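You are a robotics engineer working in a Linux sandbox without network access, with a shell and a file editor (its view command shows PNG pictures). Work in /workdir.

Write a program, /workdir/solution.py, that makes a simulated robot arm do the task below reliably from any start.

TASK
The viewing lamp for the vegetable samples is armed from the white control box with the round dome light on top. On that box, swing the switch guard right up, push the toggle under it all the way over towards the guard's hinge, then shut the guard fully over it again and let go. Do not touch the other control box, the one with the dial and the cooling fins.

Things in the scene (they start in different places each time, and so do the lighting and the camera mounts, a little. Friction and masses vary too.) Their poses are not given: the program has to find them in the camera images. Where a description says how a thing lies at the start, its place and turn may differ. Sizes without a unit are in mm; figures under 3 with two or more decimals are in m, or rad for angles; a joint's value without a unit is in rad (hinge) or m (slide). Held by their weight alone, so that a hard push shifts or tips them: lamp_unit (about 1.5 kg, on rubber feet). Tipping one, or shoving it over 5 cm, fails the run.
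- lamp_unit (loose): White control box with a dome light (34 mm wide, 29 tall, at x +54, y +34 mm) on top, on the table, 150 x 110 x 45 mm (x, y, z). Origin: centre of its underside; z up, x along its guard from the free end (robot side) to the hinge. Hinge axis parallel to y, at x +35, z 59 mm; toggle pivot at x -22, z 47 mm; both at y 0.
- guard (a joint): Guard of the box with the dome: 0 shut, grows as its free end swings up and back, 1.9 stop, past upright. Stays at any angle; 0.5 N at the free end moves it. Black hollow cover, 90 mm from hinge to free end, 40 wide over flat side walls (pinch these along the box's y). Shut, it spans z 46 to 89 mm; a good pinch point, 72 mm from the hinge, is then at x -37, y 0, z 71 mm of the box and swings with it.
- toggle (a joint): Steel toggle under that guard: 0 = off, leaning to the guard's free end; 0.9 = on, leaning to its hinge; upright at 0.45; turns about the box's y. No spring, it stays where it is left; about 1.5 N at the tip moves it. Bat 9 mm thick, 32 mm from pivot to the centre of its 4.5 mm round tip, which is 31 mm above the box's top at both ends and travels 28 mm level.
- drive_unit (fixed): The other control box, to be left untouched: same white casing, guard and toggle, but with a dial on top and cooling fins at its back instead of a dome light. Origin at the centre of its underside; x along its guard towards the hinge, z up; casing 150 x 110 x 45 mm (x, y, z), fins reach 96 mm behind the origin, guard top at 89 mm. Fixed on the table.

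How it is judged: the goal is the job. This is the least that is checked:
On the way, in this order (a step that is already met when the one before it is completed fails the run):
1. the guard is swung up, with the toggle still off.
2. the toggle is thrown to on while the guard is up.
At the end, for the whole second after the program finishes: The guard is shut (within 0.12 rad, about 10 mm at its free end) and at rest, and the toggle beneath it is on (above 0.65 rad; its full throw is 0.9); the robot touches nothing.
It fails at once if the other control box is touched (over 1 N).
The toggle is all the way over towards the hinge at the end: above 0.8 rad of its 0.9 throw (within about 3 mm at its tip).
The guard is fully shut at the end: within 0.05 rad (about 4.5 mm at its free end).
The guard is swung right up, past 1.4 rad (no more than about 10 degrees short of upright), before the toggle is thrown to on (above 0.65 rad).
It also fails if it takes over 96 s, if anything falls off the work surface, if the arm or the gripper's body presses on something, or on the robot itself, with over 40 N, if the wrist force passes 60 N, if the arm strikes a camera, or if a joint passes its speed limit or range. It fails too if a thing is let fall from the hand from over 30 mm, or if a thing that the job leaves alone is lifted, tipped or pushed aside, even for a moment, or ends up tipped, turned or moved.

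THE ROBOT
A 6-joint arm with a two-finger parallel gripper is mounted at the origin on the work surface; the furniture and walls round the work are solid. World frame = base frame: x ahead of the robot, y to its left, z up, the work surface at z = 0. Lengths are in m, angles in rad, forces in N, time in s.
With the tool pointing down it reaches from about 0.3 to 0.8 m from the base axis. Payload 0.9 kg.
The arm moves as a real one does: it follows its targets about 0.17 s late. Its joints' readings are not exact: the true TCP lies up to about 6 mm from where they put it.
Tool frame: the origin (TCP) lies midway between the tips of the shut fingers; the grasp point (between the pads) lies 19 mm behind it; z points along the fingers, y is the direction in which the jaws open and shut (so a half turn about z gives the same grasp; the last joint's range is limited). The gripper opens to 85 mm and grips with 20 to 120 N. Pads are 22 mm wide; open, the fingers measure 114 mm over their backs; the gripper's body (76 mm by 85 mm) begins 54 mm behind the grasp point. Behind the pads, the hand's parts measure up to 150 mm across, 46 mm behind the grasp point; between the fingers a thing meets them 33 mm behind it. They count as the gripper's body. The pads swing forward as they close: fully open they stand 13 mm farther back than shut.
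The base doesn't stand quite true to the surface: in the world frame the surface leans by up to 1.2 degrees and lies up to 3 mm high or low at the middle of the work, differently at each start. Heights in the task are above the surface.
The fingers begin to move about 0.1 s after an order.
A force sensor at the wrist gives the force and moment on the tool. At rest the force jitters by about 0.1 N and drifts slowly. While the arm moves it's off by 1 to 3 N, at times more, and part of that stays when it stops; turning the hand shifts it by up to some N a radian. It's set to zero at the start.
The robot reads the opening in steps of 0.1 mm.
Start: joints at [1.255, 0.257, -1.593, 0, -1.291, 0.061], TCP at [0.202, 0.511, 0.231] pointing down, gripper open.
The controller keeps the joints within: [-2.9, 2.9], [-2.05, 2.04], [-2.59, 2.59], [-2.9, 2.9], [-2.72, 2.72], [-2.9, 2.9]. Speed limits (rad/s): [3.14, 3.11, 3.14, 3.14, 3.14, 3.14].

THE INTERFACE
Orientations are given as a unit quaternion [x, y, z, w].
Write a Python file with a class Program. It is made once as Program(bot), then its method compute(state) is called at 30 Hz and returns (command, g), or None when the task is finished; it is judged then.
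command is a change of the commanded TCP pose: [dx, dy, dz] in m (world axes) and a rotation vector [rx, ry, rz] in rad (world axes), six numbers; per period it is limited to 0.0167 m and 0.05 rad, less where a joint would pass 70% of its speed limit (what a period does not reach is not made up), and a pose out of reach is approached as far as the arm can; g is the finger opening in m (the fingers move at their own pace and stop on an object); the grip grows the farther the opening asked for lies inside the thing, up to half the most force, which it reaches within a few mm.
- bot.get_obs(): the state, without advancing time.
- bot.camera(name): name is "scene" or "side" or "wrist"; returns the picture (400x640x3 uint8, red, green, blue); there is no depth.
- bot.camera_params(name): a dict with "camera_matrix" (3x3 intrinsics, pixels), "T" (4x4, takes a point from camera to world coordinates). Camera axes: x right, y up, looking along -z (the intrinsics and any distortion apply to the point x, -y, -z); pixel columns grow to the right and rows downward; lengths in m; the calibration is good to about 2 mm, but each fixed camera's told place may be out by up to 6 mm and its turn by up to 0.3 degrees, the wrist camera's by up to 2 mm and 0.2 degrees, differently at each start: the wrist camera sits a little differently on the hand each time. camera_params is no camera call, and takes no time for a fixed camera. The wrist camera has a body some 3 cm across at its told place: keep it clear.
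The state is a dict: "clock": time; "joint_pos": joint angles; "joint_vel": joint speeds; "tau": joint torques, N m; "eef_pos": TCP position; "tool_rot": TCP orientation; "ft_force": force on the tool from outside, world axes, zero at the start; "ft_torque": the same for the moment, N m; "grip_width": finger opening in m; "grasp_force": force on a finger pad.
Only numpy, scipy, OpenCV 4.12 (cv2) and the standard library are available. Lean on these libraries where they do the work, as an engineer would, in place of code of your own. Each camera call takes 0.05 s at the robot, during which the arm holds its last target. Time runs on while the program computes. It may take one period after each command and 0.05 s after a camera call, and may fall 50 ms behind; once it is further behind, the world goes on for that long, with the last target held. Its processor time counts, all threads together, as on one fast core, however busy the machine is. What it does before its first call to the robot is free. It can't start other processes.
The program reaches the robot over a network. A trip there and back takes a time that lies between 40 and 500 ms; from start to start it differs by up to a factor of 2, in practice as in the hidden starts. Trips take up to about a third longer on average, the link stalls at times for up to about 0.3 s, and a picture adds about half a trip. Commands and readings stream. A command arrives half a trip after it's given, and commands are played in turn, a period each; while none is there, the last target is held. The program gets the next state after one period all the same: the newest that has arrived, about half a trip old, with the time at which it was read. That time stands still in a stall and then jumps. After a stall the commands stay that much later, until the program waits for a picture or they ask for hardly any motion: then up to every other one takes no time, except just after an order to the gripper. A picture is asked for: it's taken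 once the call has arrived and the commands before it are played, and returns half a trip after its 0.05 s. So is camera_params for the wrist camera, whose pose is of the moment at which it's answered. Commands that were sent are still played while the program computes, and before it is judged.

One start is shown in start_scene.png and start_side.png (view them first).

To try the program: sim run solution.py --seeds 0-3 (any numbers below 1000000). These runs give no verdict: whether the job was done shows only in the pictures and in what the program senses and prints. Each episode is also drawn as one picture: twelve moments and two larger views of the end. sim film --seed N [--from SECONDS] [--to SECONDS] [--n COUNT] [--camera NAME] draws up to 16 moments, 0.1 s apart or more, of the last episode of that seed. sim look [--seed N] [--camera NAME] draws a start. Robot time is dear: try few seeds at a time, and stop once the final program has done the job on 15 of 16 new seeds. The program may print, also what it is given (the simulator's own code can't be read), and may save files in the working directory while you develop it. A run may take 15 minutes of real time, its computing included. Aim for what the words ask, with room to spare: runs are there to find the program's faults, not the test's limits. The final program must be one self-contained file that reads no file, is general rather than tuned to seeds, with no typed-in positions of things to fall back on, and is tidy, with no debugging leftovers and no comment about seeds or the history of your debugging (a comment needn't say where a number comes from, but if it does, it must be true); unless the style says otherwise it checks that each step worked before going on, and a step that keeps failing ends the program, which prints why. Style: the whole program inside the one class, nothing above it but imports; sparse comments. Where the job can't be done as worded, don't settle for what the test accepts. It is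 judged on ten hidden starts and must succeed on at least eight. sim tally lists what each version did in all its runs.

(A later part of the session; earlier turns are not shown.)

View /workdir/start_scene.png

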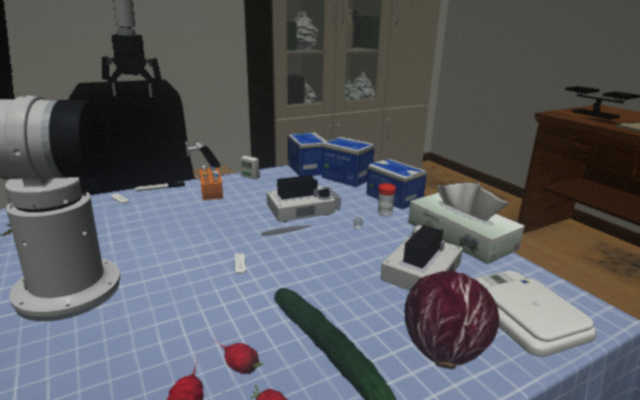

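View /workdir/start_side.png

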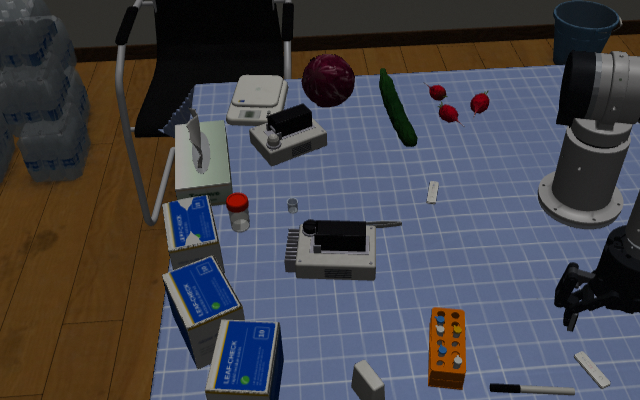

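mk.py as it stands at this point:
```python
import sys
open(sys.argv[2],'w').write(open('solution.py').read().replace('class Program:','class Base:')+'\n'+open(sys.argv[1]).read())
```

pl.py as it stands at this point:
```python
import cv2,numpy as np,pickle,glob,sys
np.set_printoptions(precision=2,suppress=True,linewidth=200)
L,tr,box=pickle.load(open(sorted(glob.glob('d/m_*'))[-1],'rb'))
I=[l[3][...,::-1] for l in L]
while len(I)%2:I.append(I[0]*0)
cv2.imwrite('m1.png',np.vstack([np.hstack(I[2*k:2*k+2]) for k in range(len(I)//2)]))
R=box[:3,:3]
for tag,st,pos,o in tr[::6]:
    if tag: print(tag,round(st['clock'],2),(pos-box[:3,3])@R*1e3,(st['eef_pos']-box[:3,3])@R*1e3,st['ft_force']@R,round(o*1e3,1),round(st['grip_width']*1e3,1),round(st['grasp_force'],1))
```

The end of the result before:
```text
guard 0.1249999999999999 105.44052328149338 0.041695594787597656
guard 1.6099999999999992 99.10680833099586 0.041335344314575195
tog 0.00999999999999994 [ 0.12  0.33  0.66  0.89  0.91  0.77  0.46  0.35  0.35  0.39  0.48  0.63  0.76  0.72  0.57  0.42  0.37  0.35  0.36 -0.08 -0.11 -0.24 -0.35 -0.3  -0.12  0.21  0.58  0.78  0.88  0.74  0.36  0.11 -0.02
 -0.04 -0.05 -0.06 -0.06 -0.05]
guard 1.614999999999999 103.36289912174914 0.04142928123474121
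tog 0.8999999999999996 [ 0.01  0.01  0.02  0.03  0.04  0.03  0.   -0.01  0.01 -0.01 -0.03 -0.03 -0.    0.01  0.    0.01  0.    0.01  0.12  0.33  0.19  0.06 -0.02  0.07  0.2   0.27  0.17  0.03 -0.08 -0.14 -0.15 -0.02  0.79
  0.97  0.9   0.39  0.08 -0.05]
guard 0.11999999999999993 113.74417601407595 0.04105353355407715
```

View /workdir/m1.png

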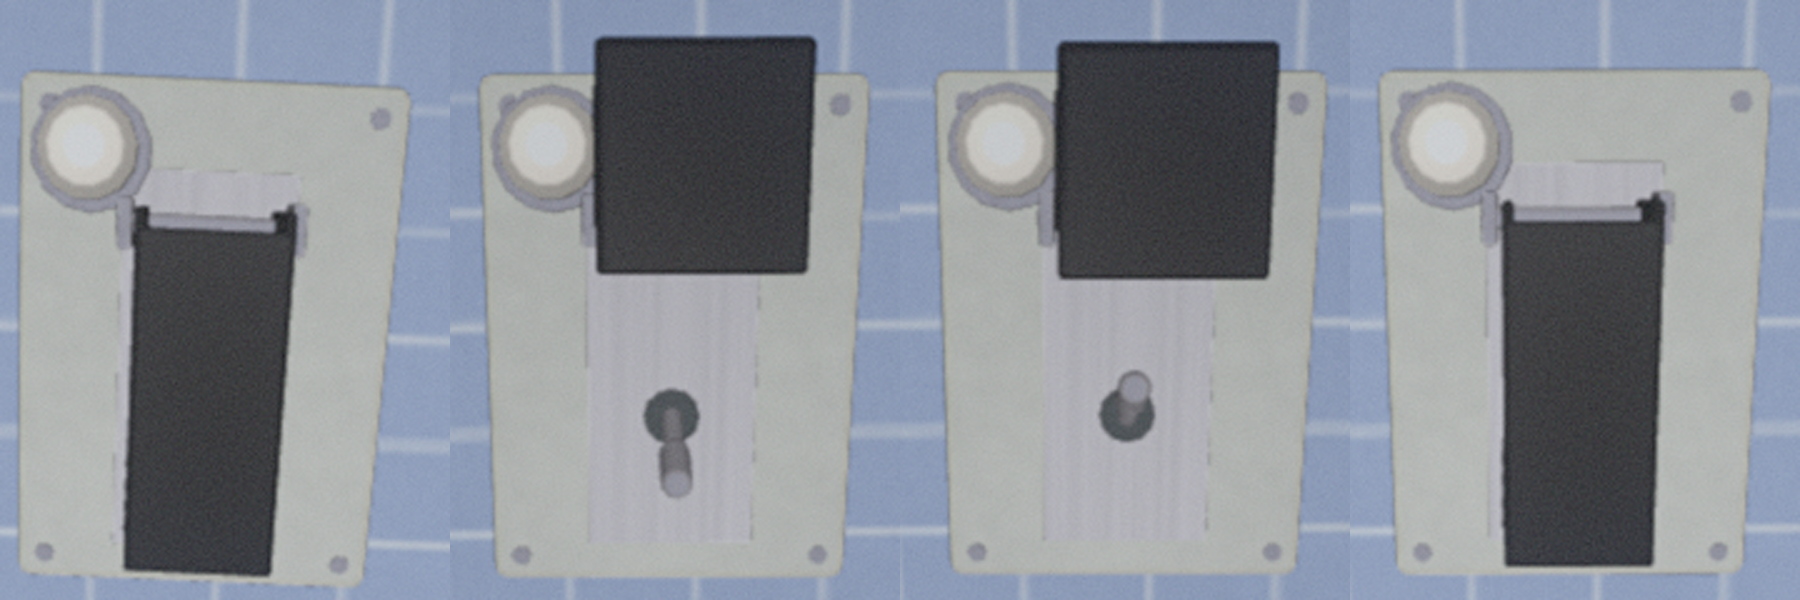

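```bash
cd /workdir; cat > solution.py <<'E'
import itertools
from collections import deque

import cv2
import numpy as np
from scipy.ndimage import gaussian_filter1d, map_coordinates
from scipy.optimize import least_squares
from scipy.spatial.transform import Rotation


class Program:
    """Lifts the lamp box's guard, throws the toggle and shuts the guard. Points are in the box's frame."""

    DT = 1 / 30
    CASE = ((-.075, .075), (-.055, .055), (0, .045))
    GUARD = ((-.055, .035), (-.02, .02), (.046, .089))
    HINGE = np.array([.035, 0, .059])
    PIVOT = np.array([-.022, 0, .047])
    LOOK = (-.025, 0, .2)
    STRADDLE = .058
    CREEP = .065  # share of a swing that the guard loses by creeping between the pads
    TRIES = 3

    def __init__(self, bot):
        self.bot = bot
        self.state = bot.get_obs()
        self.pos = np.array(self.state["eef_pos"], float)
        self.rot = Rotation.from_quat(self.state["tool_rot"])
        self.opening = .085
        self.box = np.eye(4)
        self.trim = 0.
        self.forces = deque([self.state["ft_force"]], 4)
        self.steps = self.job()

    def compute(self, state):
        self.state = state
        self.forces.append(state["ft_force"])
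        try:
            return next(self.steps), self.opening
        except StopIteration:
            return None
        except RuntimeError as why:
            print("Stopped:", why)
            return None

    # ---- geometry

    @staticmethod
    def frame(pos, rot):
        T = np.eye(4)
        T[:3, :3], T[:3, 3] = rot.as_matrix(), pos
        return T

    @staticmethod
    def apply(T, points):
        return np.asarray(points, float) @ T[:3, :3].T + T[:3, 3]

    @staticmethod
    def project(cam, points):
        local = (points - cam["T"][:3, 3]) @ cam["T"][:3, :3] * [1, -1, -1]
        pixels = local @ cam["camera_matrix"].T
        return pixels[..., :2] / pixels[..., 2:]

    @staticmethod
    def lift(cam, pixel, height):
        ray = cam["T"][:3, :3] @ (np.linalg.solve(cam["camera_matrix"], [*pixel, 1]) * [1, -1, -1])
        return cam["T"][:3, 3] + ray * (height - cam["T"][2, 3]) / ray[2]

    # ---- vision

    def picture(self, name):
        image = cv2.GaussianBlur(self.bot.camera(name).astype(np.float32), (0, 0), .7)
        return self.bot.camera_params(name), image

    @staticmethod
    def sample(plane, pixels):
        return map_coordinates(plane, [pixels[..., 1], pixels[..., 0]], order=1, cval=np.nan)

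    def find_boxes(self, cam, image):
        """Rough poses of what looks like a white casing with a black guard, best first."""
        image = image / np.percentile(image.max(2), 70).astype(np.float32)
        tint = np.abs(image[..., 0] - image[..., 1])
        tone = np.minimum(image.max(2) + 3 * tint, .5) + np.clip(image.min(2) - .5, 0, .5)
        spots = []
        for level in (.2, .33, .45):
            dark = cv2.morphologyEx((tone < level).astype(np.uint8), cv2.MORPH_OPEN, np.ones((5, 5), np.uint8))
            _, _, stats, centres = cv2.connectedComponentsWithStats(dark)
            for centre, area in zip(centres[1:], stats[1:, cv2.CC_STAT_AREA]):
                spot = self.lift(cam, centre, .068) * [1, 1, 0]
                in_reach = spot[0] > .2 and .3 < np.linalg.norm(spot) < .85
                if area > 150 and in_reach and all(np.linalg.norm(spot - s) > .012 for s in spots):
                    spots.append(spot)
        boxes = []
        for score, T in sorted((self.match_box(cam, tone, s) for s in spots), key=lambda m: -m[0]):
            if score > .5 and all(np.linalg.norm(T[:3, 3] - b[:3, 3]) > .08 for b in boxes):
                boxes.append(T)
        return boxes

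    def match_box(self, cam, tone, spot, slack=16):
        case, guard = (np.array(list(itertools.product(*extent))) for extent in (self.CASE, self.GUARD))
        matches = []
        for yaw in np.arctan2(spot[1], spot[0]) + np.radians(np.arange(-80, 81, 4)):
            T = self.frame(spot, Rotation.from_euler("z", yaw))
            parts = [self.project(cam, self.apply(T, p)) for p in (case, case[1::2], guard)]
            low = np.floor(np.vstack(parts).min(0)).astype(int) - 4
            size = np.ceil(np.vstack(parts).max(0)).astype(int) + 4 - low
            sketch = np.full(size[::-1], .6, np.float32)
            for part, shade in zip(parts, (.65, 1., 0.)):
                cv2.fillConvexPoly(sketch, cv2.convexHull(np.round((part - low) * 16).astype(np.int32)), shade, shift=4)
            window = cv2.getRectSubPix(tone, (size + 2 * slack).tolist(), (low + (size - 1) / 2).tolist())
            _, score, _, shift = cv2.minMaxLoc(cv2.matchTemplate(window, sketch, cv2.TM_CCOEFF_NORMED))
            T[:2, 3] = self.lift(cam, self.project(cam, spot + [0, 0, .045]) + shift - slack, .045)[:2]
            matches.append((score, T))
        return max(matches, key=lambda m: m[0])

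    def find_edge(self, cam, plane, points, outward, reach):
        """Pixels near a level line of world points at which the plane's value falls fastest going outward."""
        pixels = self.project(cam, points)
        normal = (pixels[-1] - pixels[0])[::-1] * [1, -1]
        normal *= np.sign(normal @ (self.project(cam, points[0] + .001 * outward) - pixels[0])) / np.linalg.norm(normal)
        offsets = np.arange(-reach, reach + .1, .25)
        profiles = self.sample(plane, pixels[:, None] + offsets[:, None] * normal)
        fall = np.nan_to_num(-gaussian_filter1d(profiles, 3, axis=1, order=1, mode="nearest"))
        strength = fall.max(1)
        found = pixels + offsets[fall.argmax(1), None] * normal
        return found, np.tile(normal, (len(points), 1)), strength > .4 * np.median(strength)

    def fit_box(self, cam, image, guess, first):
        """Fit the box's edges in a wrist picture; returns its pose and the share of the edges met.

        The first fit finds the whole pose and uses the shut guard too; later ones only let the box slide.
        """
        warmth, darkness = image[..., 0] - image[..., 2], -image.mean(2)
        lines = []
        for s in (1, -1):
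            lines.append((warmth, (-.068, s * .055, .045), (.068, s * .055, .045), (0, s, 0)))
            lines += [(warmth, (e * .075, s * .036, .045), (e * .075, s * .05, .045), (e, 0, 0)) for e in (1, -1)]
            if first:
                lines.append((darkness, (-.05, s * .02, .089), (.015, s * .02, .089), (0, s, 0)))
                lines.append((darkness, (-.055, 0, .089), (-.055, s * .016, .089), (-1, 0, 0)))
        model = [np.linspace(a, b, 24 if out[1] else 12) for _, a, b, out in lines]
        points = np.vstack(model)
        freedoms = np.eye(6) if first else np.eye(6)[[0, 1, 5]]

        def moved(x):
            change = x @ freedoms
            return guess @ self.frame(change[:3], Rotation.from_rotvec(change[3:]))

        def misfit(x):
            return np.sum((self.project(cam, self.apply(moved(x), points)) - pixels) * normals, 1)

        x = np.zeros(len(freedoms))
        for reach in (26, 12, 5, 3):
            T = moved(x)
            edges = [self.find_edge(cam, plane, self.apply(T, line), T[:3, :3] @ out, reach)
                     for (plane, _, _, out), line in zip(lines, model)]
            pixels, normals, seen = (np.concatenate(e) for e in zip(*edges))
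            level, loss = (300, "soft_l1") if reach > 10 else (30, "cauchy")
            x = least_squares(lambda v: np.r_[misfit(v)[seen], level * moved(v)[2, :2]], x,
                              x_scale=.01, loss=loss, f_scale=reach / 6).x
        return moved(x), np.mean(seen & (np.abs(misfit(x)) < 1.2))

    def locate(self, cam, image, first):
        fits = []
        for dx, dy in itertools.product((0, .015, -.015), repeat=2):
            guess = self.box @ self.frame([dx, dy, 0], Rotation.identity())
            fits.append(self.fit_box(cam, image, guess, first))
            if fits[-1][1] > .85:
                break
        box, share = max(fits, key=lambda f: f[1])
        if share > .7:
            self.box = box
        return share > .7

    def has_dome(self, cam, grey):
        """Something light stands on the dome's corner, and the opposite one, where the dial would be, is bare."""
        disc = np.array([(x, y, 0) for x, y in itertools.product(np.linspace(-.015, .015, 13), repeat=2)
                         if np.hypot(x, y) < .016])
        dome, other, casing = (self.sample(grey, self.project(cam, self.apply(self.box, disc + centre)))
                               for centre in ([.054, .034, .055], [.054, -.034, .05], [-.02, -.038, .045]))
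        light = min(np.nanmedian(dome), np.nanmedian(other)) > .65 * np.nanmedian(casing)
        return light and np.nanstd(dome) > np.nanstd(other)

    def guard_angle(self, cam, grey):
        """The angle at which both ends of the guard's outline meet a step from dark to light."""
        section = np.array([[-.09, 0, -.013], [-.09, 0, .03], [0, 0, .03], [0, 0, -.013]])
        across = np.linspace([0, -.012, 0], [0, .012, 0], 13)

        def score(angle):
            lines = (self.HINGE + Rotation.from_euler("y", angle).apply(section))[:, None] + across
            pixels = self.project(cam, self.apply(self.box, lines))
            rows = pixels[..., 1].mean(1)
            total = 0
            for end, out in ((pixels[rows.argmin()], -1), (pixels[rows.argmax()], 1)):
                outside, inside, deep = (self.sample(grey, end + [0, out * d]) for d in (1, -1, -5))
                total += np.nan_to_num(outside - inside - .3 * deep).mean()
            return total

        return max(np.arange(-.05, 1.95, .005), key=score)

    def toggle_angle(self, cam, grey):
        """The angle at which the leading rim of the toggle's round tip stands out best."""
        def score(angle):
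            tip = self.PIVOT + Rotation.from_euler("y", angle - .45).apply([0, 0, .032])
            around = np.linspace(-1.5, 1.5, 21) + (0 if angle > .45 else np.pi)
            rim = np.c_[np.cos(around), np.sin(around), 0 * around]
            inner, outer = (self.sample(grey, self.project(cam, self.apply(self.box, tip + r * rim)))
                            for r in (.0038, .0052))
            return np.mean(np.tanh((outer - inner) / 15))

        return max(np.arange(-.1, 1.01, .01), key=score)

    def midline(self, cam, plane, centre, half_width, half_length):
        """The box's y of the middle, as seen, between two edges that run along its x."""
        sides = []
        for s in (1, -1):
            line = self.apply(self.box, centre + np.linspace([-half_length, s * half_width, 0],
                                                             [half_length, s * half_width, 0], 15))
            pixels, _, _ = self.find_edge(cam, plane, line, s * self.box[:3, 1], 12)
            points = [self.lift(cam, pixel, point[2]) for pixel, point in zip(pixels, line)]
            sides.append(np.median(self.apply(np.linalg.inv(self.box), points)[:, 1]))
        return np.mean(sides) if abs(sides[0] - sides[1] - 2 * half_width) < .003 else np.nan

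    # ---- motion

    def command(self, pos, rot):
        step = np.r_[pos - self.pos, (rot * self.rot.inv()).as_rotvec()]
        self.pos, self.rot = pos, rot
        return step

    def settle(self, seconds=.4):
        # This call is answered only after all the commands sent have been played.
        self.bot.camera_params("wrist")
        end = self.bot.get_obs()["clock"] + seconds
        while self.state["clock"] < end:
            yield np.zeros(6)

    def force(self):
        return np.mean(self.forces, 0) @ self.box[:3, :3]

    def target(self, point):
        """The hand's pose with the TCP at a point of the box: pointing down, jaws across the box."""
        rot = Rotation.from_matrix(self.box[:3, :3]) * Rotation.from_euler("x", np.pi)
        return self.apply(self.box, np.add(point, [0, self.trim, 0])), rot

    def follow(self, path, seconds, limit):
        """Ease along a path; gives up, returning False, if the force changes by more than the limit."""
        count = int(np.ceil(seconds / self.DT))
        before = self.force()
        for i in range(1, count + 1):
            yield self.command(*path((1 - np.cos(np.pi * i / count)) / 2))
            if np.linalg.norm(self.force() - before) > limit:
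                return False
        return True

    def move(self, point, speed=.15):
        pos, rot = self.target(point)
        start, first = self.pos, self.rot
        turn = (rot * first.inv()).as_rotvec()
        seconds = max(np.linalg.norm(pos - start) / speed, np.linalg.norm(turn) / .6, .4)

        def path(s):
            return start + s * (pos - start), Rotation.from_rotvec(s * turn) * first

        if not (yield from self.follow(path, seconds, 20)):
            raise RuntimeError("the hand ran into something")

    # ---- the job

    def hover(self):
        self.opening = .085
        yield from self.move(self.LOOK, .2)
        yield from self.settle(.6)
        return self.picture("wrist")

    def find_lamp_box(self):
        for name in ("side", "scene"):
            for self.box in self.find_boxes(*self.picture(name))[:3]:
                for _ in range(2):
                    cam, image = yield from self.hover()
                    if not self.locate(cam, image, True):
                        break
                    if np.linalg.norm(self.target(self.LOOK)[0] - self.pos) > .015:
                        continue
                    if self.has_dome(cam, image.mean(2)):
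                        return
                    break
        raise RuntimeError("found no control box with a dome light")

    def inspect(self):
        """The guard's and the toggle's angles; the toggle's holds only with the guard up."""
        for _ in range(self.TRIES):
            cam, image = yield from self.hover()
            if self.locate(cam, image, False):
                return self.guard_angle(cam, image.mean(2)), self.toggle_angle(cam, image.mean(2))
        raise RuntimeError("lost sight of the box")

    def centre_hand(self):
        """Sight the pads and the shut guard together, which cancels the camera's sideways mounting error."""
        self.opening = self.STRADDLE
        yield from self.move([-.01, 0, .107])
        for _ in range(self.TRIES):
            yield from self.settle(.6)
            cam, image = self.picture("wrist")
            grey = image.mean(2)
            tcp = self.apply(np.linalg.inv(self.box), self.state["eef_pos"])
            pads = self.midline(cam, grey, tcp + [0, 0, .005], self.state["grip_width"] / 2, .006)
            guard = self.midline(cam, -grey, np.array([-.01, 0, .089]), .02, .025)
            trim = guard - (pads - tcp[1])
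            if abs(trim) < .005:
                self.trim = trim
                return
        raise RuntimeError("could not sight the pads against the guard")

    def pinch_point(self, angle):
        return self.HINGE + Rotation.from_euler("y", angle).apply([-.072, 0, .015]) - [0, 0, .017]

    def pinch(self):
        """Hold the guard so lightly that it pivots between the pads: a firm grip would lift the box."""
        self.opening = .046
        yield from self.settle(.6)
        free = self.force()
        self.opening = .0415
        while self.opening > .038:
            yield from self.settle(.35)
            squeeze = self.state["grasp_force"] - abs((self.force() - free)[1]) / 2
            if squeeze > 3:
                return squeeze < 9
            fine = .00005 if squeeze > 1 else .0001
            self.opening -= max(self.opening - .0402, fine)
        return False

    def swing(self, start, end):
        """Pinch the guard where it would be at one angle, carry that point to another, let go and rise."""
        self.opening = self.STRADDLE
        point = self.pinch_point(start)
        yield from self.move(point + [0, 0, .05])
        yield from self.move(point, .05)
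        if (yield from self.pinch()):
            yield from self.follow(lambda s: self.target(self.pinch_point(start + s * (end - start))),
                                   1 + 2.2 * abs(end - start), 11)
            yield from self.settle()
        self.opening = self.STRADDLE
        yield from self.settle()
        yield from self.move([self.apply(np.linalg.inv(self.box), self.pos)[0], 0, self.LOOK[2]])

    def push_toggle(self, firmness):
        """Push the toggle with the shut fingers until its stop is felt."""
        height = .07
        self.opening = .001
        yield from self.move([-.062, 0, .14])
        yield from self.settle(.2)
        yield from self.move([-.062, 0, height], .07)
        yield from self.settle()
        free = self.force()
        yield from self.move([-.032, 0, height], .015)
        for x in np.arange(-.032, -.02, .002 * self.DT):
            yield self.command(*self.target([x, 0, height]))
            if (free - self.force())[0] > firmness:
                break
        yield from self.move([-.04, 0, height], .03)
        yield from self.move([-.04, 0, self.LOOK[2]])

    def job(self):
        yield from self.find_lamp_box()
        yield from self.centre_hand()

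        guard = 0.
        for _ in range(self.TRIES):
            yield from self.swing(guard, 1.8)
            guard, toggle = yield from self.inspect()
            if guard > 1.55:
                break
        else:
            raise RuntimeError(f"the guard does not go right up: it is at {guard:.2f} rad")

        for attempt in range(self.TRIES):
            yield from self.push_toggle(4.5 + attempt)
            guard, toggle = yield from self.inspect()
            if toggle > .85:
                break
        else:
            raise RuntimeError(f"the toggle does not go all the way over: it is at {toggle:.2f} rad")

        for _ in range(self.TRIES):
            yield from self.swing(guard * (1 + self.CREEP), -.06)
            guard, _ = yield from self.inspect()
            if guard < .025:
                break
        else:
            raise RuntimeError(f"the guard does not shut: it is at {guard:.2f} rad")
        print(f"Done: toggle at {toggle:.2f} rad, guard at {guard:.2f} rad")
E
cat > p5.txt <<'E'
import pickle,time
np.set_printoptions(precision=2,suppress=True,linewidth=200)
class Program(Base):
    def __init__(s,bot):
        s.log=[];s.tr=[];s.tag='';s.b0=None;Base.__init__(s,bot)
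    def compute(s,st):
        r=Base.compute(s,st)
        s.tr.append((s.tag,st,s.pos.copy(),s.opening))
        if r is None: pickle.dump((s.log,s.tr,s.box),open(f'/workdir/d/m_{time.time_ns()}.pkl','wb'))
        return r
    def picture(s,n):
        c,im=Base.picture(s,n);s.log.append(('',n,c,im.astype('u1'),s.box));return c,im
    def fit_box(s,c,im,g,first):
        B,q=Base.fit_box(s,c,im,g,first)
        if first: s.b0=B;print('fit',round(q,2),B[:3,3]*1e3,Rotation.from_matrix(B[:3,:3]).as_euler('xyz',degrees=True),'coarse err',(np.linalg.inv(B)@g)[:3,3]*1e3,'g0',round(s.ga(B,c,im),3))
        else:
            D=np.linalg.inv(s.b0)@B;print(' refit',round(q,2),'moved',D[:2,3]*1e3,round(np.degrees(D[1,0]),2),end=' ')
        return B,q
    def ga(s,B,c,im):
        o=s.box;s.box=B;a=s.guard_angle(c,im.mean(2));s.box=o;return a
    def inspect(s):
        r=yield from Base.inspect(s);print('t',s.state['clock'],'guard,toggle',np.round(r,3).tolist());return r
    def centre_hand(s):
        yield from Base.centre_hand(s);print('trim',round(s.trim*1e3,2))
    def pinch(s):
        s.tag='pinch';n=len(s.tr);r=yield from Base.pinch(s);s.tag='swing'
        print(' pinch',r,round(s.opening*1e3,2),s.state['grasp_force'],s.force()-s.tr[n+15][1]['ft_force']@s.box[:3,:3],len(s.tr)-n);return r
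    def follow(s,p,t,l):
        n=len(s.tr);f=s.force();r=yield from Base.follow(s,p,t,l)
        if l<20:
            F=np.array([x[1]['ft_force'] for x in s.tr[n:]])@s.box[:3,:3];G=[x[1]['grasp_force'] for x in s.tr[n:]]
            print(' swing',r,F.min(0),F.max(0),'grip',min(G),max(G))
        return r
    def swing(s,a,b):
        yield from Base.swing(s,a,b);s.tag=''
    def push_toggle(s,f):
        s.tag='push';n=len(s.tr);yield from Base.push_toggle(s,f);s.tag=''
        T=[(s.apply(np.linalg.inv(s.box),x[1]['eef_pos']),x[1]['ft_force']@s.box[:3,:3]) for x in s.tr[n:]]
        T=np.array([(p[0],f[0]) for p,f in T if p[2]<.075]);print(' push xmax',round(T[:,0].max()*1e3,1),'F0',round(np.median(T[T[:,0]<-.06,1]),1),'slide',round(np.median(T[(T[:,0]>-.034)&(T[:,0]<-.03),1]),1),'peak',round(T[:,1].min(),1))
E
python3 mk.py p5.txt probe.py; sim run probe.py --seeds 1-2
```

```text
seed 1: ran (55.53 s, 0.67 s of it while the program computed)
  peaks (forces smoothed over 0.04 s; joint_speed as a share of its limit): {'wrist_N': 12.05, 'joint_speed': 0.28}
  printed:
    fit 1.0 [ 448.89 -173.72    0.33] [-0.29  0.21  2.68] coarse err [-0.69 -6.6  -0.37] g0 0.01
    trim -0.23
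     pinch True 39.75 8.121634908020496 [-1.59  8.69  7.81] 95
     swing False [-3.91  3.45 -1.08] [3.81 9.11 8.27] grip 8.102527968585491 8.166853040456772
     refit 1.0 moved [-0.42 -0.14] 0.11 t 15.7167 guard,toggle [0.06, 0.59]
     pinch True 39.8 6.489859409630299 [0.43 5.28 1.  ] 85
     swing True [-6.34 -3.01 -5.95] [3.67 5.71 5.23] grip 6.457704193890095 8.61238181591034
     refit 0.98 moved [-0.9  -0.44] 0.23 t 28.6083 guard,toggle [1.645, -0.04]
     push xmax -23.8 F0 -2.0 slide -3.9 peak -8.0
     refit 0.98 moved [-0.87 -0.31] 0.17 t 40.4167 guard,toggle [1.645, 0.91]
     pinch True 39.85 5.060976594686508 [ 0.03 -2.4   1.91] 84
     swing True [-5.62 -6.58 -0.93] [2.43 3.43 9.86] grip 5.060976594686508 6.433989778161049
     refit 1.0 moved [-0.91 -0.29] 0.2 t 53.8333 guard,toggle [0.025, 0.75]
    Done: toggle at 0.91 rad, guard at 0.02 rad
seed 2: ran (54.01 s, 0.67 s of it while the program computed)
  peaks (forces smoothed over 0.04 s; joint_speed as a share of its limit): {'wrist_N': 17.11, 'joint_speed': 0.2}
  printed:
    fit 0.88 [542.62 136.47   0.38] [  0.95  -1.   -22.02] coarse err [ 6.19 11.11 -0.67] g0 0.06
    fit 1.0 [542.52 136.59   0.09] [  0.92  -0.99 -22.  ] coarse err [ 0.14 -0.07  0.29] g0 0.02
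    trim 1.44
     pinch True 39.85 5.104729346930981 [-0.98  3.27  3.12] 84
     swing True [-4.48 -6.89 -5.99] [4.47 4.91 3.2 ] grip 5.104729346930981 7.444763705134392
     refit 0.97 moved [-0.81 -0.7 ] 0.15 t 19.1417 guard,toggle [1.67, 0.05]
     push xmax -24.3 F0 -0.6 slide -2.5 peak -6.7
     refit 0.97 moved [-0.74 -0.79] 0.08 t 30.675 guard,toggle [1.67, 0.91]
     pinch True 39.85 6.035671681165695 [ 0.95 -4.96  4.09] 84
     swing False [-0.21 -5.97 -0.07] [ 4.83  4.81 13.21] grip 5.62400858849287 6.458088308572769
     refit 1.0 moved [-0.68 -0.65] 0.16 t 40.95 guard,toggle [1.03, 0.02]
     pinch True 39.85 5.002187266945839 [-1.46 -2.11  3.36] 84
     swing False [-3.33 -3.35 -0.1 ] [ 4.54  5.82 15.05] grip 5.002187266945839 10.075961351394653
     refit 1.0 moved [-0.8  -0.76] 0.1 t 52.375 guard,toggle [0.015, 0.85]
    Done: toggle at 0.91 rad, guard at 0.01 rad
seed 1 drawn, picture: /workdir/pics/film_6_1.png
seed 2 drawn, picture: /workdir/pics/film_6_2.png
2 run
```

```bash
cd /workdir; cat > pl.py <<'E'
import cv2,numpy as np,pickle,glob,sys
np.set_printoptions(precision=1,suppress=True,linewidth=200)
L,tr,box=pickle.load(open(sorted(glob.glob('d/m_*'))[int(sys.argv[1])],'rb'))
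I=[l[3][...,::-1] for l in L]
while len(I)%2:I.append(I[0]*0)
cv2.imwrite('m1.png',np.vstack([np.hstack(I[2*k:2*k+2]) for k in range(len(I)//2)]))
R=box[:3,:3]
for tag,st,pos,o in tr[::int(sys.argv[4])]:
    if float(sys.argv[2])<st['clock']<float(sys.argv[3]): print(tag,round(st['clock'],2),(pos-box[:3,3])@R*1e3,(st['eef_pos']-box[:3,3])@R*1e3,st['ft_force']@R,round(o*1e3,2),round(st['grip_width']*1e3,1),round(st['grasp_force'],1))
E
python3 pl.py -2 4 13 6; echo; python3 pl.py -1 32 39 6; echo;  python3 pl.py -1 46 51 6
```

View /workdir/m1.png

```text
 4.02 [-19.2   7.6 200.1] [-14.3  14.8 200.6] [-0.6 -0.9  0. ] 85.0 85.0 0.0
 4.22 [-24.1   0.6 200.3] [-17.6   9.8 198.9] [-0.5 -0.2 -0.3] 85.0 85.0 0.0
 4.47 [-24.1   0.6 200.3] [-23.2   1.6 201.6] [-1.  -0.4  0.5] 85.0 85.0 0.0
 4.67 [-24.1   0.6 200.3] [-23.8   0.9 200.7] [-0.5 -0.7  0.4] 85.0 85.0 0.0
 4.88 [-24.1   0.6 200.3] [-23.9   0.8 200.7] [-0.1 -0.7  0.2] 85.0 85.0 0.0
 5.33 [-20.7   0.7 179.2] [-23.8   0.9 200.8] [-0.4 -0.5 -0. ] 58.0 83.6 0.0
 5.53 [-13.7   0.7 134.9] [-20.6   1.8 189.6] [-2.  -1.   1.3] 58.0 58.4 0.0
 5.73 [ -9.3   0.8 107.6] [-14.9   1.4 149.5] [ 0.6 -1.5  0.2] 58.0 58.0 0.0
 5.99 [ -9.2   0.8 107. ] [-10.    0.7 111.9] [-0.7 -0.8 -0.8] 58.0 58.0 0.0
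 6.19 [ -9.2   0.8 107. ] [ -9.    1.3 108.9] [-0.8 -0.7  0.2] 58.0 58.0 0.0
 6.39 [ -9.2   0.8 107. ] [ -9.    1.3 108.1] [-0.4 -0.9 -0.3] 58.0 58.0 0.0
 6.78 [-19.2   1.3 107. ] [ -9.2   1.1 107.6] [-0.4 -1.  -0.1] 58.0 58.0 0.0
 6.98 [-35.7   2.2 107. ] [-15.6  -1.1 104.2] [ 0.5 -1.2  0.3] 58.0 58.0 0.0
 7.18 [-36.2   2.3 103.7] [-31.6   1.6 106.8] [-1.1 -0.9  0.5] 58.0 58.0 0.0
 7.38 [-36.2   2.3  92.2] [-35.6   3.  106.1] [-0.8 -0.5 -0.2] 58.0 58.0 0.0
 7.58 [-36.2   2.3  76.8] [-35.5   3.3  98. ] [ 0.  -0.8  1.1] 58.0 58.0 0.0
 7.78 [-36.2   2.3  63.4] [-36.2   2.8  81.8] [-1.8 -1.1 -0.6] 58.0 58.0 0.0
 7.98 [-36.2   2.3  57.1] [-36.4   2.6  67.4] [-1.  -0.7  0.5] 58.0 58.0 0.0
pinch 8.24 [-36.2   2.3  57. ] [-36.5   2.6  58.3] [-1.1 -0.6 -0.3] 46.0 58.0 0.0
pinch 8.44 [-36.2   2.3  57. ] [-36.1   2.7  57.8] [-0.4 -0.9 -0. ] 46.0 46.0 0.0
pinch 8.64 [-36.2   2.3  57. ] [-36.2   2.6  57.7] [-0.4 -1.2 -0.1] 46.0 46.0 0.0
pinch 8.9 [-36.2   2.3  57. ] [-36.2   2.6  57.6] [-0.4 -0.8 -0.3] 41.5 46.0 0.0
pinch 9.1 [-36.2   2.3  57. ] [-36.2   2.6  57.6] [-0.4 -0.8 -0.1] 41.5 41.6 0.0
pinch 9.36 [-36.2   2.3  57. ] [-36.2   2.6  57.6] [-1.8  1.7  1.7] 40.2 40.7 1.5
pinch 9.56 [-36.2   2.3  57. ] [-36.2   2.9  57.6] [-0.7  0.4  1.5] 40.1 40.2 0.7
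pinch 9.82 [-36.2   2.3  57. ] [-36.2   2.9  57.6] [-1.2  1.3  1.6] 40.1 40.1 1.1
pinch 10.07 [-36.2   2.3  57. ] [-36.2   2.9  57.6] [-1.   1.1  1.7] 40.0 40.1 1.1
pinch 10.28 [-36.2   2.3  57. ] [-36.2   3.   57.6] [-1.3  2.   2.1] 40.0 40.0 1.5
pinch 10.53 [-36.2   2.3  57. ] [-36.2   3.   57.6] [-1.4  1.8  2.3] 39.9 40.0 1.5
pinch 10.73 [-36.2   2.3  57. ] [-36.2   3.   57.6] [-1.6  2.3  2.7] 39.9 40.0 3.7
pinch 10.99 [-36.2   2.3  57. ] [-36.2   3.   57.6] [-1.1  2.3  2.6] 39.85 40.0 3.7
pinch 11.19 [-36.2   2.3  57. ] [-36.2   3.   57.6] [-1.4  2.2  2.9] 39.85 40.0 5.1
swing 11.39 [-36.1   2.3  57.4] [-36.2   3.   57.6] [-1.6  2.2  2.8] 39.85 40.0 5.1
swing 11.59 [-35.8   2.3  58.7] [-36.2   3.   57.6] [-1.5  2.3  2.9] 39.85 40.0 5.1
swing 11.79 [-35.2   2.3  61.1] [-36.2   2.9  57.6] [0.5 3.6 1.7] 39.85 40.0 5.2
swing 11.99 [-34.3   2.3  64.4] [-36.5   2.5  57.8] [ 3.9  4.  -1.4] 39.85 40.0 5.8
swing 12.19 [-32.8   2.3  68.5] [-36.9   2.   59.7] [ 4.3  2.1 -3.5] 39.85 40.0 6.0
swing 12.39 [-30.8   2.3  73.3] [-36.    1.9  63.7] [ 0.8  3.6 -3.4] 39.85 40.0 6.6
swing 12.59 [-28.    2.3  78.6] [-33.3   1.9  70.7] [-3.2  2.3 -2.6] 39.85 40.0 6.2
swing 12.79 [-24.4   2.2  84.3] [-29.6   1.9  77.1] [-4.3  2.4 -0.8] 39.85 40.0 6.1
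swing 12.99 [-19.9   2.2  90. ] [-25.5   1.9  83.1] [-3.1  0.7 -1. ] 39.85 40.0 6.0

push 32.17 [-47.4  -0.4  70. ] [-53.4  -0.6  70.3] [-2.1  0.1  0.2] 1.0 1.0 0.0
push 32.37 [-42.8  -0.4  70. ] [-49.   -0.3  70.5] [-1.9  0.6 -0.1] 1.0 1.0 0.0
push 32.57 [-38.6  -0.4  70. ] [-45.3  -0.2  70.6] [-5.7  0.6  4.3] 1.0 1.0 2.0
push 32.77 [-35.2  -0.4  70. ] [-40.   -0.3  70.6] [-4.9  1.2  2.7] 1.0 1.0 1.2
push 32.98 [-33.   -0.4  70. ] [-36.2  -0.3  70.5] [-4.2  0.7  2.7] 1.0 1.0 0.9
push 33.17 [-32.   -0.4  70. ] [-33.6  -0.3  70.6] [-4.4  0.6  3.3] 1.0 1.0 1.2
push 33.37 [-31.7  -0.4  70. ] [-32.2  -0.4  70.6] [-4.   0.4  2.9] 1.0 1.0 1.1
push 33.58 [-31.3  -0.4  70. ] [-31.7  -0.3  70.6] [-4.1  0.4  3. ] 1.0 1.0 1.1
push 33.77 [-30.9  -0.4  70. ] [-31.3  -0.3  70.6] [-3.9  0.2  2.8] 1.0 1.0 1.1
push 33.98 [-30.5  -0.4  70. ] [-30.8  -0.3  70.6] [-3.7 -0.3  2.7] 1.0 1.0 1.1
push 34.17 [-30.1  -0.4  70. ] [-30.5  -0.2  70.6] [-3.8 -0.4  2.8] 1.0 1.0 1.1
push 34.38 [-29.7  -0.4  70. ] [-30.1  -0.2  70.6] [-3.8 -0.8  3.1] 1.0 1.0 1.1
push 34.57 [-29.3  -0.4  70. ] [-29.7  -0.2  70.6] [-3.9 -0.6  3.3] 1.0 1.0 1.2
push 34.77 [-28.9  -0.4  70. ] [-29.3  -0.2  70.5] [-3.6 -0.7  2.9] 1.0 1.0 1.1
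push 34.98 [-28.5  -0.4  70. ] [-28.9  -0.1  70.5] [-3.5 -0.9  3.1] 1.0 1.0 1.1
push 35.17 [-28.1  -0.4  70. ] [-28.6  -0.1  70.5] [-3.6 -0.7  2.8] 1.0 1.0 1.1
push 35.37 [-27.7  -0.4  70. ] [-28.2  -0.1  70.5] [-3.6 -0.7  2.5] 1.0 1.0 1.1
push 35.58 [-27.3  -0.4  70. ] [-27.8  -0.1  70.5] [-3.7 -0.7  2.3] 1.0 1.0 1.0
push 35.77 [-26.9  -0.4  70. ] [-27.4  -0.1  70.5] [-3.6 -0.7  2.2] 1.0 1.0 1.0
push 35.97 [-26.5  -0.4  70. ] [-27.   -0.1  70.5] [-3.8 -0.8  1.9] 1.0 1.0 1.0
push 36.17 [-26.1  -0.4  70. ] [-26.6  -0.1  70.5] [-3.7 -0.8  1.4] 1.0 1.0 1.0
push 36.38 [-25.7  -0.4  70. ] [-26.2  -0.1  70.5] [-3.8 -0.8  1.5] 1.0 1.0 0.9
push 36.58 [-25.3  -0.4  70. ] [-25.8  -0.1  70.5] [-3.8 -0.8  1. ] 1.0 1.0 0.9
push 36.77 [-24.9  -0.4  70. ] [-25.5  -0.   70.5] [-3.5 -0.2  0.4] 1.0 1.0 0.9
push 36.97 [-24.5  -0.4  70. ] [-25.   -0.1  70.4] [-3.6 -0.2  0.5] 1.0 1.0 0.8
push 37.17 [-24.1  -0.4  70. ] [-24.7  -0.1  70.4] [-3.7 -0.2 -0.1] 1.0 1.0 0.8
push 37.38 [-23.7  -0.4  70. ] [-24.3  -0.1  70.4] [-3.9  0.1 -0.7] 1.0 1.0 0.8
push 37.58 [-23.3  -0.4  70. ] [-24.1  -0.   70.4] [-4.9 -0.5 -0.9] 1.0 1.0 1.2
push 37.77 [-22.9  -0.4  70. ] [-24.    0.   70.3] [-6.3 -0.6 -0.8] 1.0 1.0 1.9
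push 37.97 [-25.9  -0.4  70. ] [-23.8   0.1  70.2] [-7.8 -0.8 -0.5] 1.0 1.0 2.6
push 38.17 [-34.4  -0.4  70. ] [-23.8   0.1  70.2] [-7.9 -0.9  0.1] 1.0 1.0 2.6
push 38.38 [-39.9  -0.4  70. ] [-28.9   1.1  70.2] [-1.5 -0.3  0.9] 1.0 1.0 0.0
push 38.58 [-40.   -0.4  80.7] [-37.    0.4  70.8] [-1.5  0.5 -0. ] 1.0 1.0 0.0
push 38.77 [-40.   -0.4 116.4] [-40.    0.3  75.3] [-1.7  0.2  0.2] 1.0 1.0 0.0
push 38.98 [-40.   -0.4 160.7] [-41.5   0.6 102.1] [-3.4  0.6 -0. ] 1.0 1.0 0.0

swing 46.12 [ 61.1  -0.3 110.8] [ 63.   -0.2 110.7] [-2.2 -2.5  1.8] 39.85 40.0 5.1
swing 46.32 [ 58.9  -0.3 111.6] [ 63.   -0.2 110.7] [ 0.2 -2.8  9.2] 39.85 40.0 5.8
swing 46.52 [ 55.6  -0.3 112.6] [ 62.1  -0.1 110.9] [ 1.8 -4.9  6.7] 39.85 40.0 5.5
swing 46.73 [ 51.4  -0.3 113.7] [ 58.8  -0.  111.4] [ 2.  -5.8  4.4] 39.85 40.0 5.5
swing 46.92 [ 46.3  -0.3 114.7] [ 54.5   0.  112.1] [ 1.  -5.1  3.4] 39.85 40.0 5.5
swing 47.12 [ 40.4  -0.3 115.4] [ 49.4   0.1 112.9] [ 0.9 -5.6  1.7] 39.85 40.0 5.7
swing 47.33 [ 33.7  -0.3 115.5] [ 43.5   0.1 113.4] [ 0.3 -5.8  1.2] 39.85 40.0 5.9
swing 47.52 [ 26.5  -0.3 115. ] [ 37.    0.2 113.7] [ 1.4 -5.7 -0. ] 39.85 40.0 6.2
swing 47.72 [ 18.9  -0.3 113.7] [ 30.2   0.2 113.4] [ 1.2 -5.1 -0.4] 39.85 40.0 6.4
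swing 47.92 [ 11.1  -0.3 111.6] [ 22.8   0.3 112.4] [ 0.9 -5.4 -0.8] 39.85 40.0 6.4
swing 48.12 [  3.5  -0.3 108.4] [ 14.8   0.3 110.6] [ 1.1 -6.2 -0.4] 39.85 40.0 6.2
swing 48.33 [ -3.9  -0.3 104.4] [  7.1   0.3 107.9] [ 1.  -5.7  0.2] 39.85 40.0 6.0
swing 48.52 [-10.7  -0.2  99.6] [ -0.3   0.3 104.4] [ 1.2 -5.6  0.9] 39.85 40.0 6.0
swing 48.73 [-16.7  -0.2  94.2] [ -7.4   0.3 100. ] [ 0.1 -5.3  1.1] 39.85 40.0 6.0
swing 48.92 [-22.   -0.2  88.4] [-13.8   0.4  94.9] [ 0.  -4.6  1.8] 39.85 40.0 6.0
swing 49.12 [-26.4  -0.2  82.4] [-19.5   0.4  89.2] [-0.  -5.7  2.1] 39.85 40.0 6.1
swing 49.33 [-29.9  -0.2  76.5] [-24.2   0.5  83.5] [-0.5 -5.1  1.7] 39.85 40.0 5.9
swing 49.52 [-32.6  -0.2  70.9] [-28.    0.3  78.3] [ 2.  -2.5 -0.1] 39.85 40.0 5.2
swing 49.73 [-34.5  -0.2  65.8] [-31.1   0.3  74.1] [ 1.7 -0.5 -0.2] 39.85 40.0 5.1
swing 49.92 [-35.9  -0.2  61.4] [-33.8   0.3  69.3] [-1.1  1.6  1.8] 39.85 40.0 5.4
swing 50.12 [-36.8  -0.2  57.8] [-36.    0.3  63.6] [-2.7  2.1  2.4] 39.85 40.0 5.7
swing 50.33 [-37.3  -0.2  55.1] [-37.1   0.3  59.5] [-4.2  2.6  2.7] 39.85 40.0 5.9
swing 50.52 [-37.6  -0.2  53.4] [-37.6   0.3  56.5] [-4.8  2.7  3.4] 39.85 40.0 6.0
swing 50.73 [-37.7  -0.2  52.7] [-37.9   0.3  54.3] [-5.6  3.2  3.5] 39.85 40.0 6.1
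```

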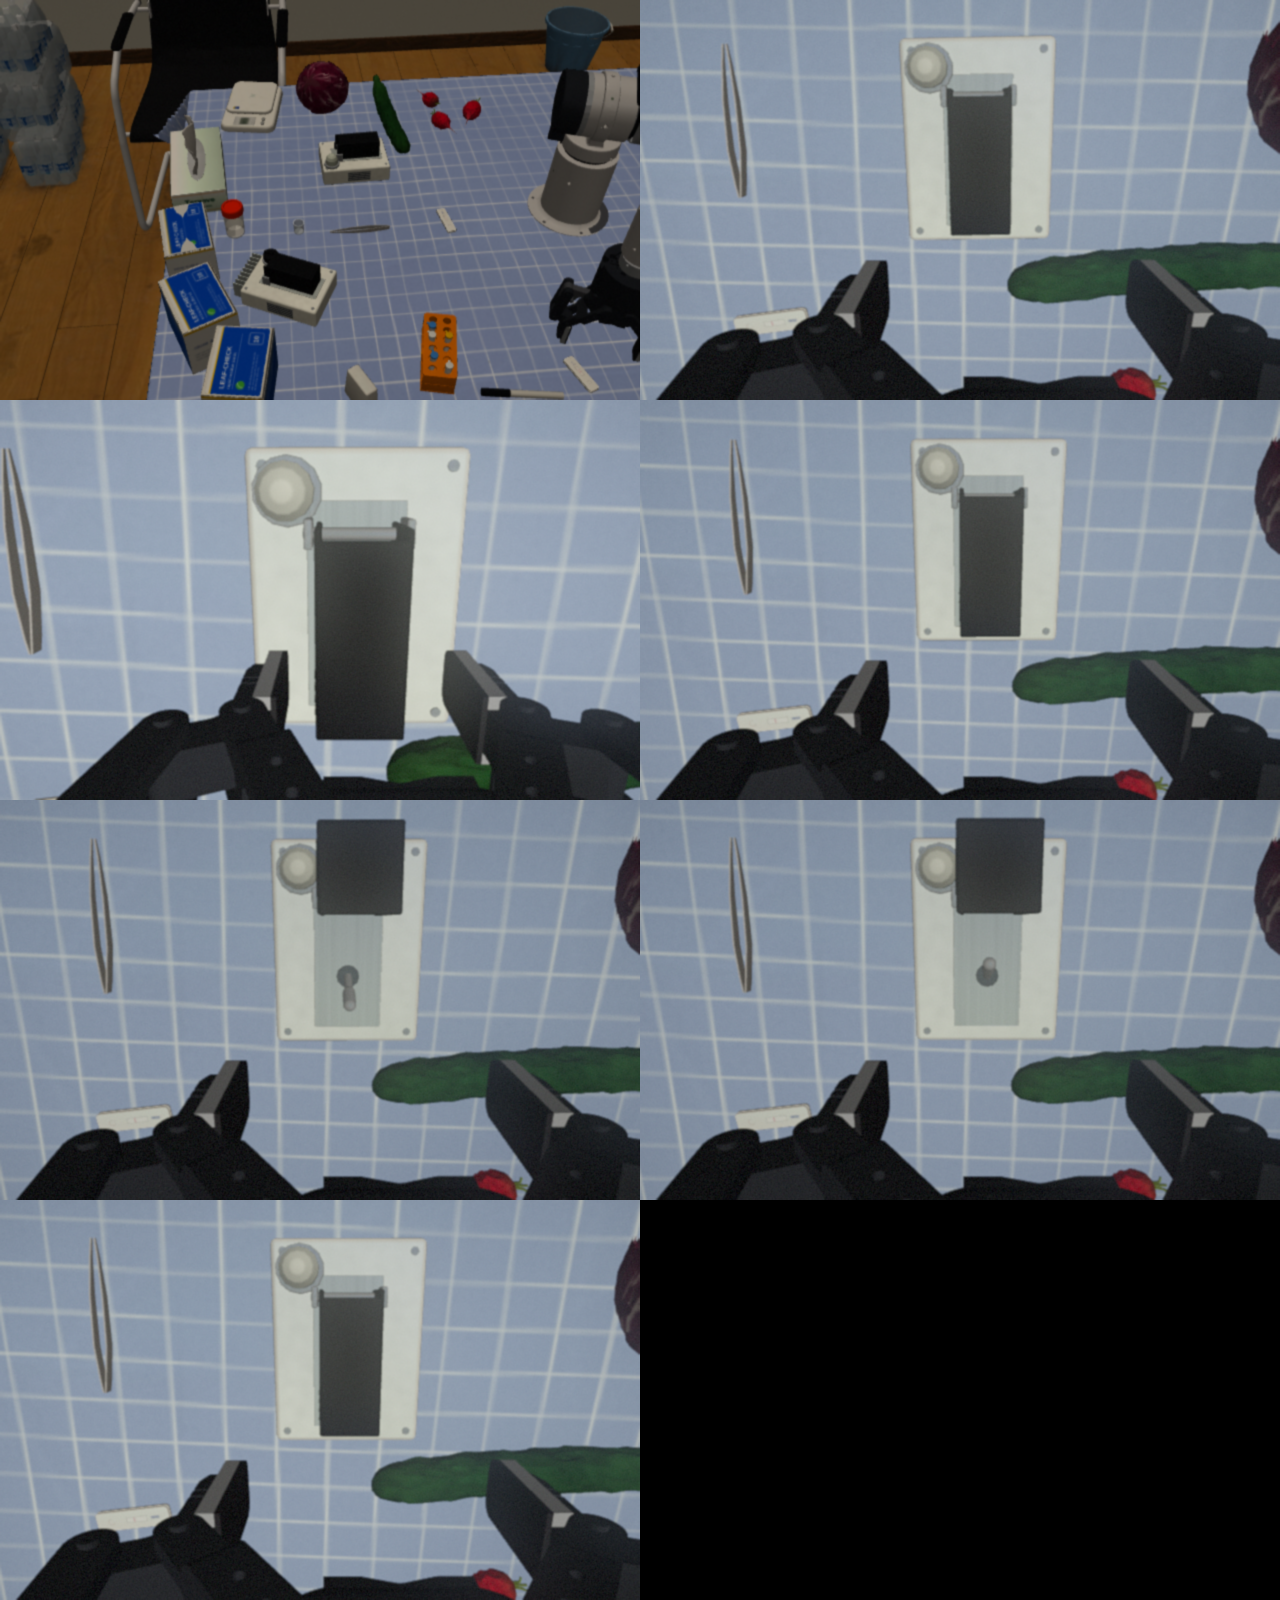

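```bash
cd /workdir; python3 - <<'E'
s=open('solution.py').read()
def rep(a,b):
    global s
    assert s.count(a)==1,a
    s=s.replace(a,b)
a=s.index("    def pinch(self)")
s=s[:a]+'''    def pinch(self):
        """Hold the guard so lightly that it pivots between the pads: a firm grip would lift the box."""
        for opening in (.043, .041, *np.arange(.0399, .039, -.00005)):
            self.opening = opening
            yield from self.settle()
            if opening < .04 and self.state["grasp_force"] > 3:
                return self.state["grasp_force"] < 9
        return False

    def swing(self, start, end):
        """Pinch the guard where it would be at one angle, carry that point to another, let go and rise."""
        self.opening = self.STRADDLE
        point = self.pinch_point(start)
        yield from self.move(point + [0, 0, .05])
        yield from self.move(point, .05)
        yield from self.settle(.2)
        if (yield from self.pinch()):
            yield from self.follow(lambda s: self.target(self.pinch_point(start + s * (end - start))),
                                   1 + 2.5 * abs(end - start), 16)
            yield from self.settle()
        self.opening = self.STRADDLE
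        yield from self.settle()
        yield from self.move([self.apply(np.linalg.inv(self.box), self.pos)[0], 0, self.LOOK[2]])

    def press(self, start, direction, brisk, slow, firmness):
        """Push with the shut fingers: briskly, then slowly until a stop is felt. Returns whether it was."""
        start, direction = np.array(start), np.array(direction)
        self.opening = .001
        yield from self.move([start[0], 0, .15])
        yield from self.settle(.3)
        yield from self.move(start, .07)
        yield from self.settle()
        free = self.force()
        yield from self.move(start + brisk * direction, .013)
        felt = False
        for depth in np.arange(brisk, brisk + slow, .002 * self.DT):
            yield self.command(*self.target(start + depth * direction))
            felt = (free - self.force()) @ direction > firmness
            if felt:
                break
        back = start + (depth - .015) * direction
        yield from self.move(back, .03)
        yield from self.move([back[0], 0, self.LOOK[2]])
        return felt

    def open_guard(self):
        guard = 0.
        for _ in range(self.TRIES):
            yield from self.swing(guard, 1.83)
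            guard, _ = yield from self.inspect()
            if guard > 1.55:
                return
        raise RuntimeError(f"the guard does not go right up: it is at {guard:.2f} rad")

    def throw_toggle(self):
        """Returns the guard's angle afterwards. A toggle hard to see counts as on once its stop is felt twice."""
        stops = 0
        for attempt in range(self.TRIES):
            stops += yield from self.press([-.062, 0, .07], [1, 0, 0], .03, .014, 4.2 + attempt)
            guard, toggle = yield from self.inspect()
            if toggle > .85 or stops > 1:
                return guard
        raise RuntimeError(f"the toggle does not go all the way over: it is at {toggle:.2f} rad")

    def shut_guard(self, guard):
        for _ in range(self.TRIES + 1):
            nearly_shut = guard < .25
            if nearly_shut:
                yield from self.press([-.036, 0, .118], [0, 0, -1], .024, .01, 3)
            else:
                yield from self.swing(guard * (1 + self.CREEP), 0)
            guard, _ = yield from self.inspect()
            if nearly_shut and guard < .04:
                return
        raise RuntimeError(f"the guard does not shut: it is at {guard:.2f} rad")

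    def job(self):
        yield from self.find_lamp_box()
        yield from self.centre_hand()
        yield from self.open_guard()
        guard = yield from self.throw_toggle()
        yield from self.shut_guard(guard)
        print("Done: the toggle is on and the guard is shut.")
'''
rep('''            for self.box in self.find_boxes(*self.picture(name))[:3]:
''','''            for box in self.find_boxes(*self.picture(name))[:3]:
                self.box = box
''')
rep("self.pos) > .015:","self.pos) > .01:")
open('solution.py','w').write(s)
s=open('p5.txt').read()
s=s[:s.index("    def push_toggle")]+'''    def press(s,a,d,*k):
        s.tag='push';n=len(s.tr);r=yield from Base.press(s,a,d,*k);s.tag='';d=np.array(d)
        P=np.array([s.apply(np.linalg.inv(s.box),x[1]['eef_pos']) for x in s.tr[n:]]);F=np.array([x[1]['ft_force']@s.box[:3,:3]@d for x in s.tr[n:]])
        m=P[:,2]<a[2]+.003;print(' press',r,'deepest',round((P[m]@d).max()*1e3,1),'F0',round(F[m][10],1),'median',round(np.median(F[m]),1),'peak',round(F[m].min(),1));return r
'''
s=s.replace("n+15","n+2")
open('p5.txt','w').write(s)
E
python3 mk.py p5.txt probe.py; sim run probe.py --seeds 5-8
```

```text
seed 5: ran (49.28 s, 0.9 s of it while the program computed)
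  peaks (forces smoothed over 0.04 s; joint_speed as a share of its limit): {'wrist_N': 7.65, 'joint_speed': 0.26}
  printed:
    fit 1.0 [ 461.4  -111.35   -4.41] [  0.65  -0.58 -14.67] coarse err [-1.24  4.19  4.38] g0 0.025
    trim 1.5
     pinch True 39.9 3.819136396050453 [-0.16  1.1   3.33] 37
     swing True [-1.49 -5.18 -4.25] [7.52 1.86 3.94] grip 3.5384104773402214 4.167752265930176
     refit 0.97 moved [-0.84 -0.13] 0.03 t 18.0333 guard,toggle [1.705, 0.09]
     press True deepest -26.9 F0 2.1 median -0.0 peak -3.6
     refit 0.97 moved [-0.78 -0.13] 0.01 t 28.55 guard,toggle [1.705, 0.91]
     pinch True 39.9 3.3924272283911705 [ 0.53 -4.27  2.78] 36
     swing True [ 0.39 -5.01 -4.92] [5.15 5.37 6.06] grip 3.385847993195057 6.05104710906744
     refit 1.0 moved [-0.82 -0.12] 0.0 t 40.9 guard,toggle [-0.04, 0.19]
     press True deepest -93.9 F0 -0.2 median -0.2 peak -7.5
     refit 1.0 moved [-0.8  -0.17] -0.01 t 47.6333 guard,toggle [0.02, 0.85]
    Done: the toggle is on and the guard is shut.
seed 6: ran (49.73 s, 0.66 s of it while the program computed)
  peaks (forces smoothed over 0.04 s; joint_speed as a share of its limit): {'wrist_N': 11.03, 'joint_speed': 0.21}
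  printed:
    fit 1.0 [437.62 145.41   4.26] [ 0.23 -0.24 -3.6 ] coarse err [ 0.09 -0.43 -4.26] g0 0.025
    trim 2.02
     pinch True 39.9 3.978610374033451 [-0.49  0.53  3.17] 38
     swing True [-2.9  -7.45 -5.  ] [6.51 1.17 3.74] grip 3.2919054105877876 6.886252015829086
     refit 0.97 moved [-0.89  0.08] 0.13 t 16.6667 guard,toggle [1.7, 0.76]
     press True deepest -24.6 F0 1.1 median -0.8 peak -4.7
     refit 0.97 moved [-0.85  0.03] 0.11 t 28.4667 guard,toggle [1.7, 0.92]
     pinch True 39.9 5.197852738201618 [ 1.07 -5.96  5.75] 36
     swing True [-0.46 -7.64 -5.8 ] [5.36 1.81 9.07] grip 3.6083446070551872 6.891783848404884
     refit 1.0 moved [-0.8   0.11] 0.18 t 40.625 guard,toggle [0.02, 0.76]
     press True deepest -92.4 F0 0.1 median -0.1 peak -6.9
     refit 1.0 moved [-0.84  0.1 ] 0.2 t 48.1 guard,toggle [0.025, 0.64]
    Done: the toggle is on and the guard is shut.
seed 7: ran (51.22 s, 0.7 s of it while the program computed)
  peaks (forces smoothed over 0.04 s; joint_speed as a share of its limit): {'wrist_N': 7.89, 'joint_speed': 0.26}
  printed:
    fit 1.0 [ 477.05 -133.51   -1.75] [  0.82  -0.98 -25.08] coarse err [-0.86  2.47  1.73] g0 0.035
    trim 0.62
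     pinch True 39.9 3.1938619539141655 [-0.59  1.32  2.98] 37
     swing True [-3.09 -6.94 -3.51] [5.56 0.54 2.83] grip 3.193410001695156 4.499171152710915
     refit 0.96 moved [-0.64  0.16] 0.26 t 18.1083 guard,toggle [1.67, 0.02]
     press True deepest -24.7 F0 0.2 median -1.6 peak -5.8
     refit 0.96 moved [-0.62  0.07] 0.19 t 29.925 guard,toggle [1.67, 0.91]
     pinch True 39.9 3.3240200858563185 [ 1.22 -5.26  4.47] 36
     swing True [-1.46 -6.62 -5.85] [3.04 4.86 6.31] grip 3.2673856616020203 6.558588109910488
     refit 0.99 moved [-0.62  0.34] 0.37 t 42.0417 guard,toggle [0.08, 0.68]
     press True deepest -92.9 F0 -0.6 median -0.1 peak -7.2
     refit 0.99 moved [-0.6   0.34] 0.35 t 49.5583 guard,toggle [0.02, 0.76]
    Done: the toggle is on and the guard is shut.
seed 8: ran (49.36 s, 0.67 s of it while the program computed)
  peaks (forces smoothed over 0.04 s; joint_speed as a share of its limit): {'wrist_N': 7.81, 'joint_speed': 0.26}
  printed:
    fit 1.0 [526.   206.27  -1.2 ] [-0.28 -0.52 19.07] coarse err [-4.46 -8.51  1.2 ] g0 0.025
    trim 0.72
     pinch True 39.9 4.438261818140745 [-2.37  6.2   3.71] 38
     swing True [-4.04 -1.8  -5.2 ] [4.23 8.48 3.88] grip 3.88005830347538 5.1441023871302605
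     refit 0.97 moved [-0.06  0.01] 0.09 t 16.7333 guard,toggle [1.695, 0.02]
     press True deepest -24.4 F0 -0.2 median -2.0 peak -6.1
     refit 0.97 moved [-0.   -0.11] 0.06 t 28.6 guard,toggle [1.695, 0.91]
     pinch True 39.9 3.5289179161190987 [ 0.15 -1.26  2.1 ] 36
     swing True [-2.81 -3.11 -6.12] [3.28 7.   6.44] grip 3.528565764427185 5.039426051080227
     refit 1.0 moved [-0.01 -0.5 ] -0.15 t 40.7917 guard,toggle [0.05, 0.58]
     press True deepest -93.4 F0 0.1 median -0.1 peak -6.5
     refit 1.0 moved [-0.09 -0.27] -0.12 t 47.725 guard,toggle [0.03, 0.48]
    Done: the toggle is on and the guard is shut.
seed 5 drawn, picture: /workdir/pics/film_10_5.png
seed 6 drawn, picture: /workdir/pics/film_10_6.png
seed 7 drawn, picture: /workdir/pics/film_10_7.png
seed 8 drawn, picture: /workdir/pics/film_10_8.png
4 run
```

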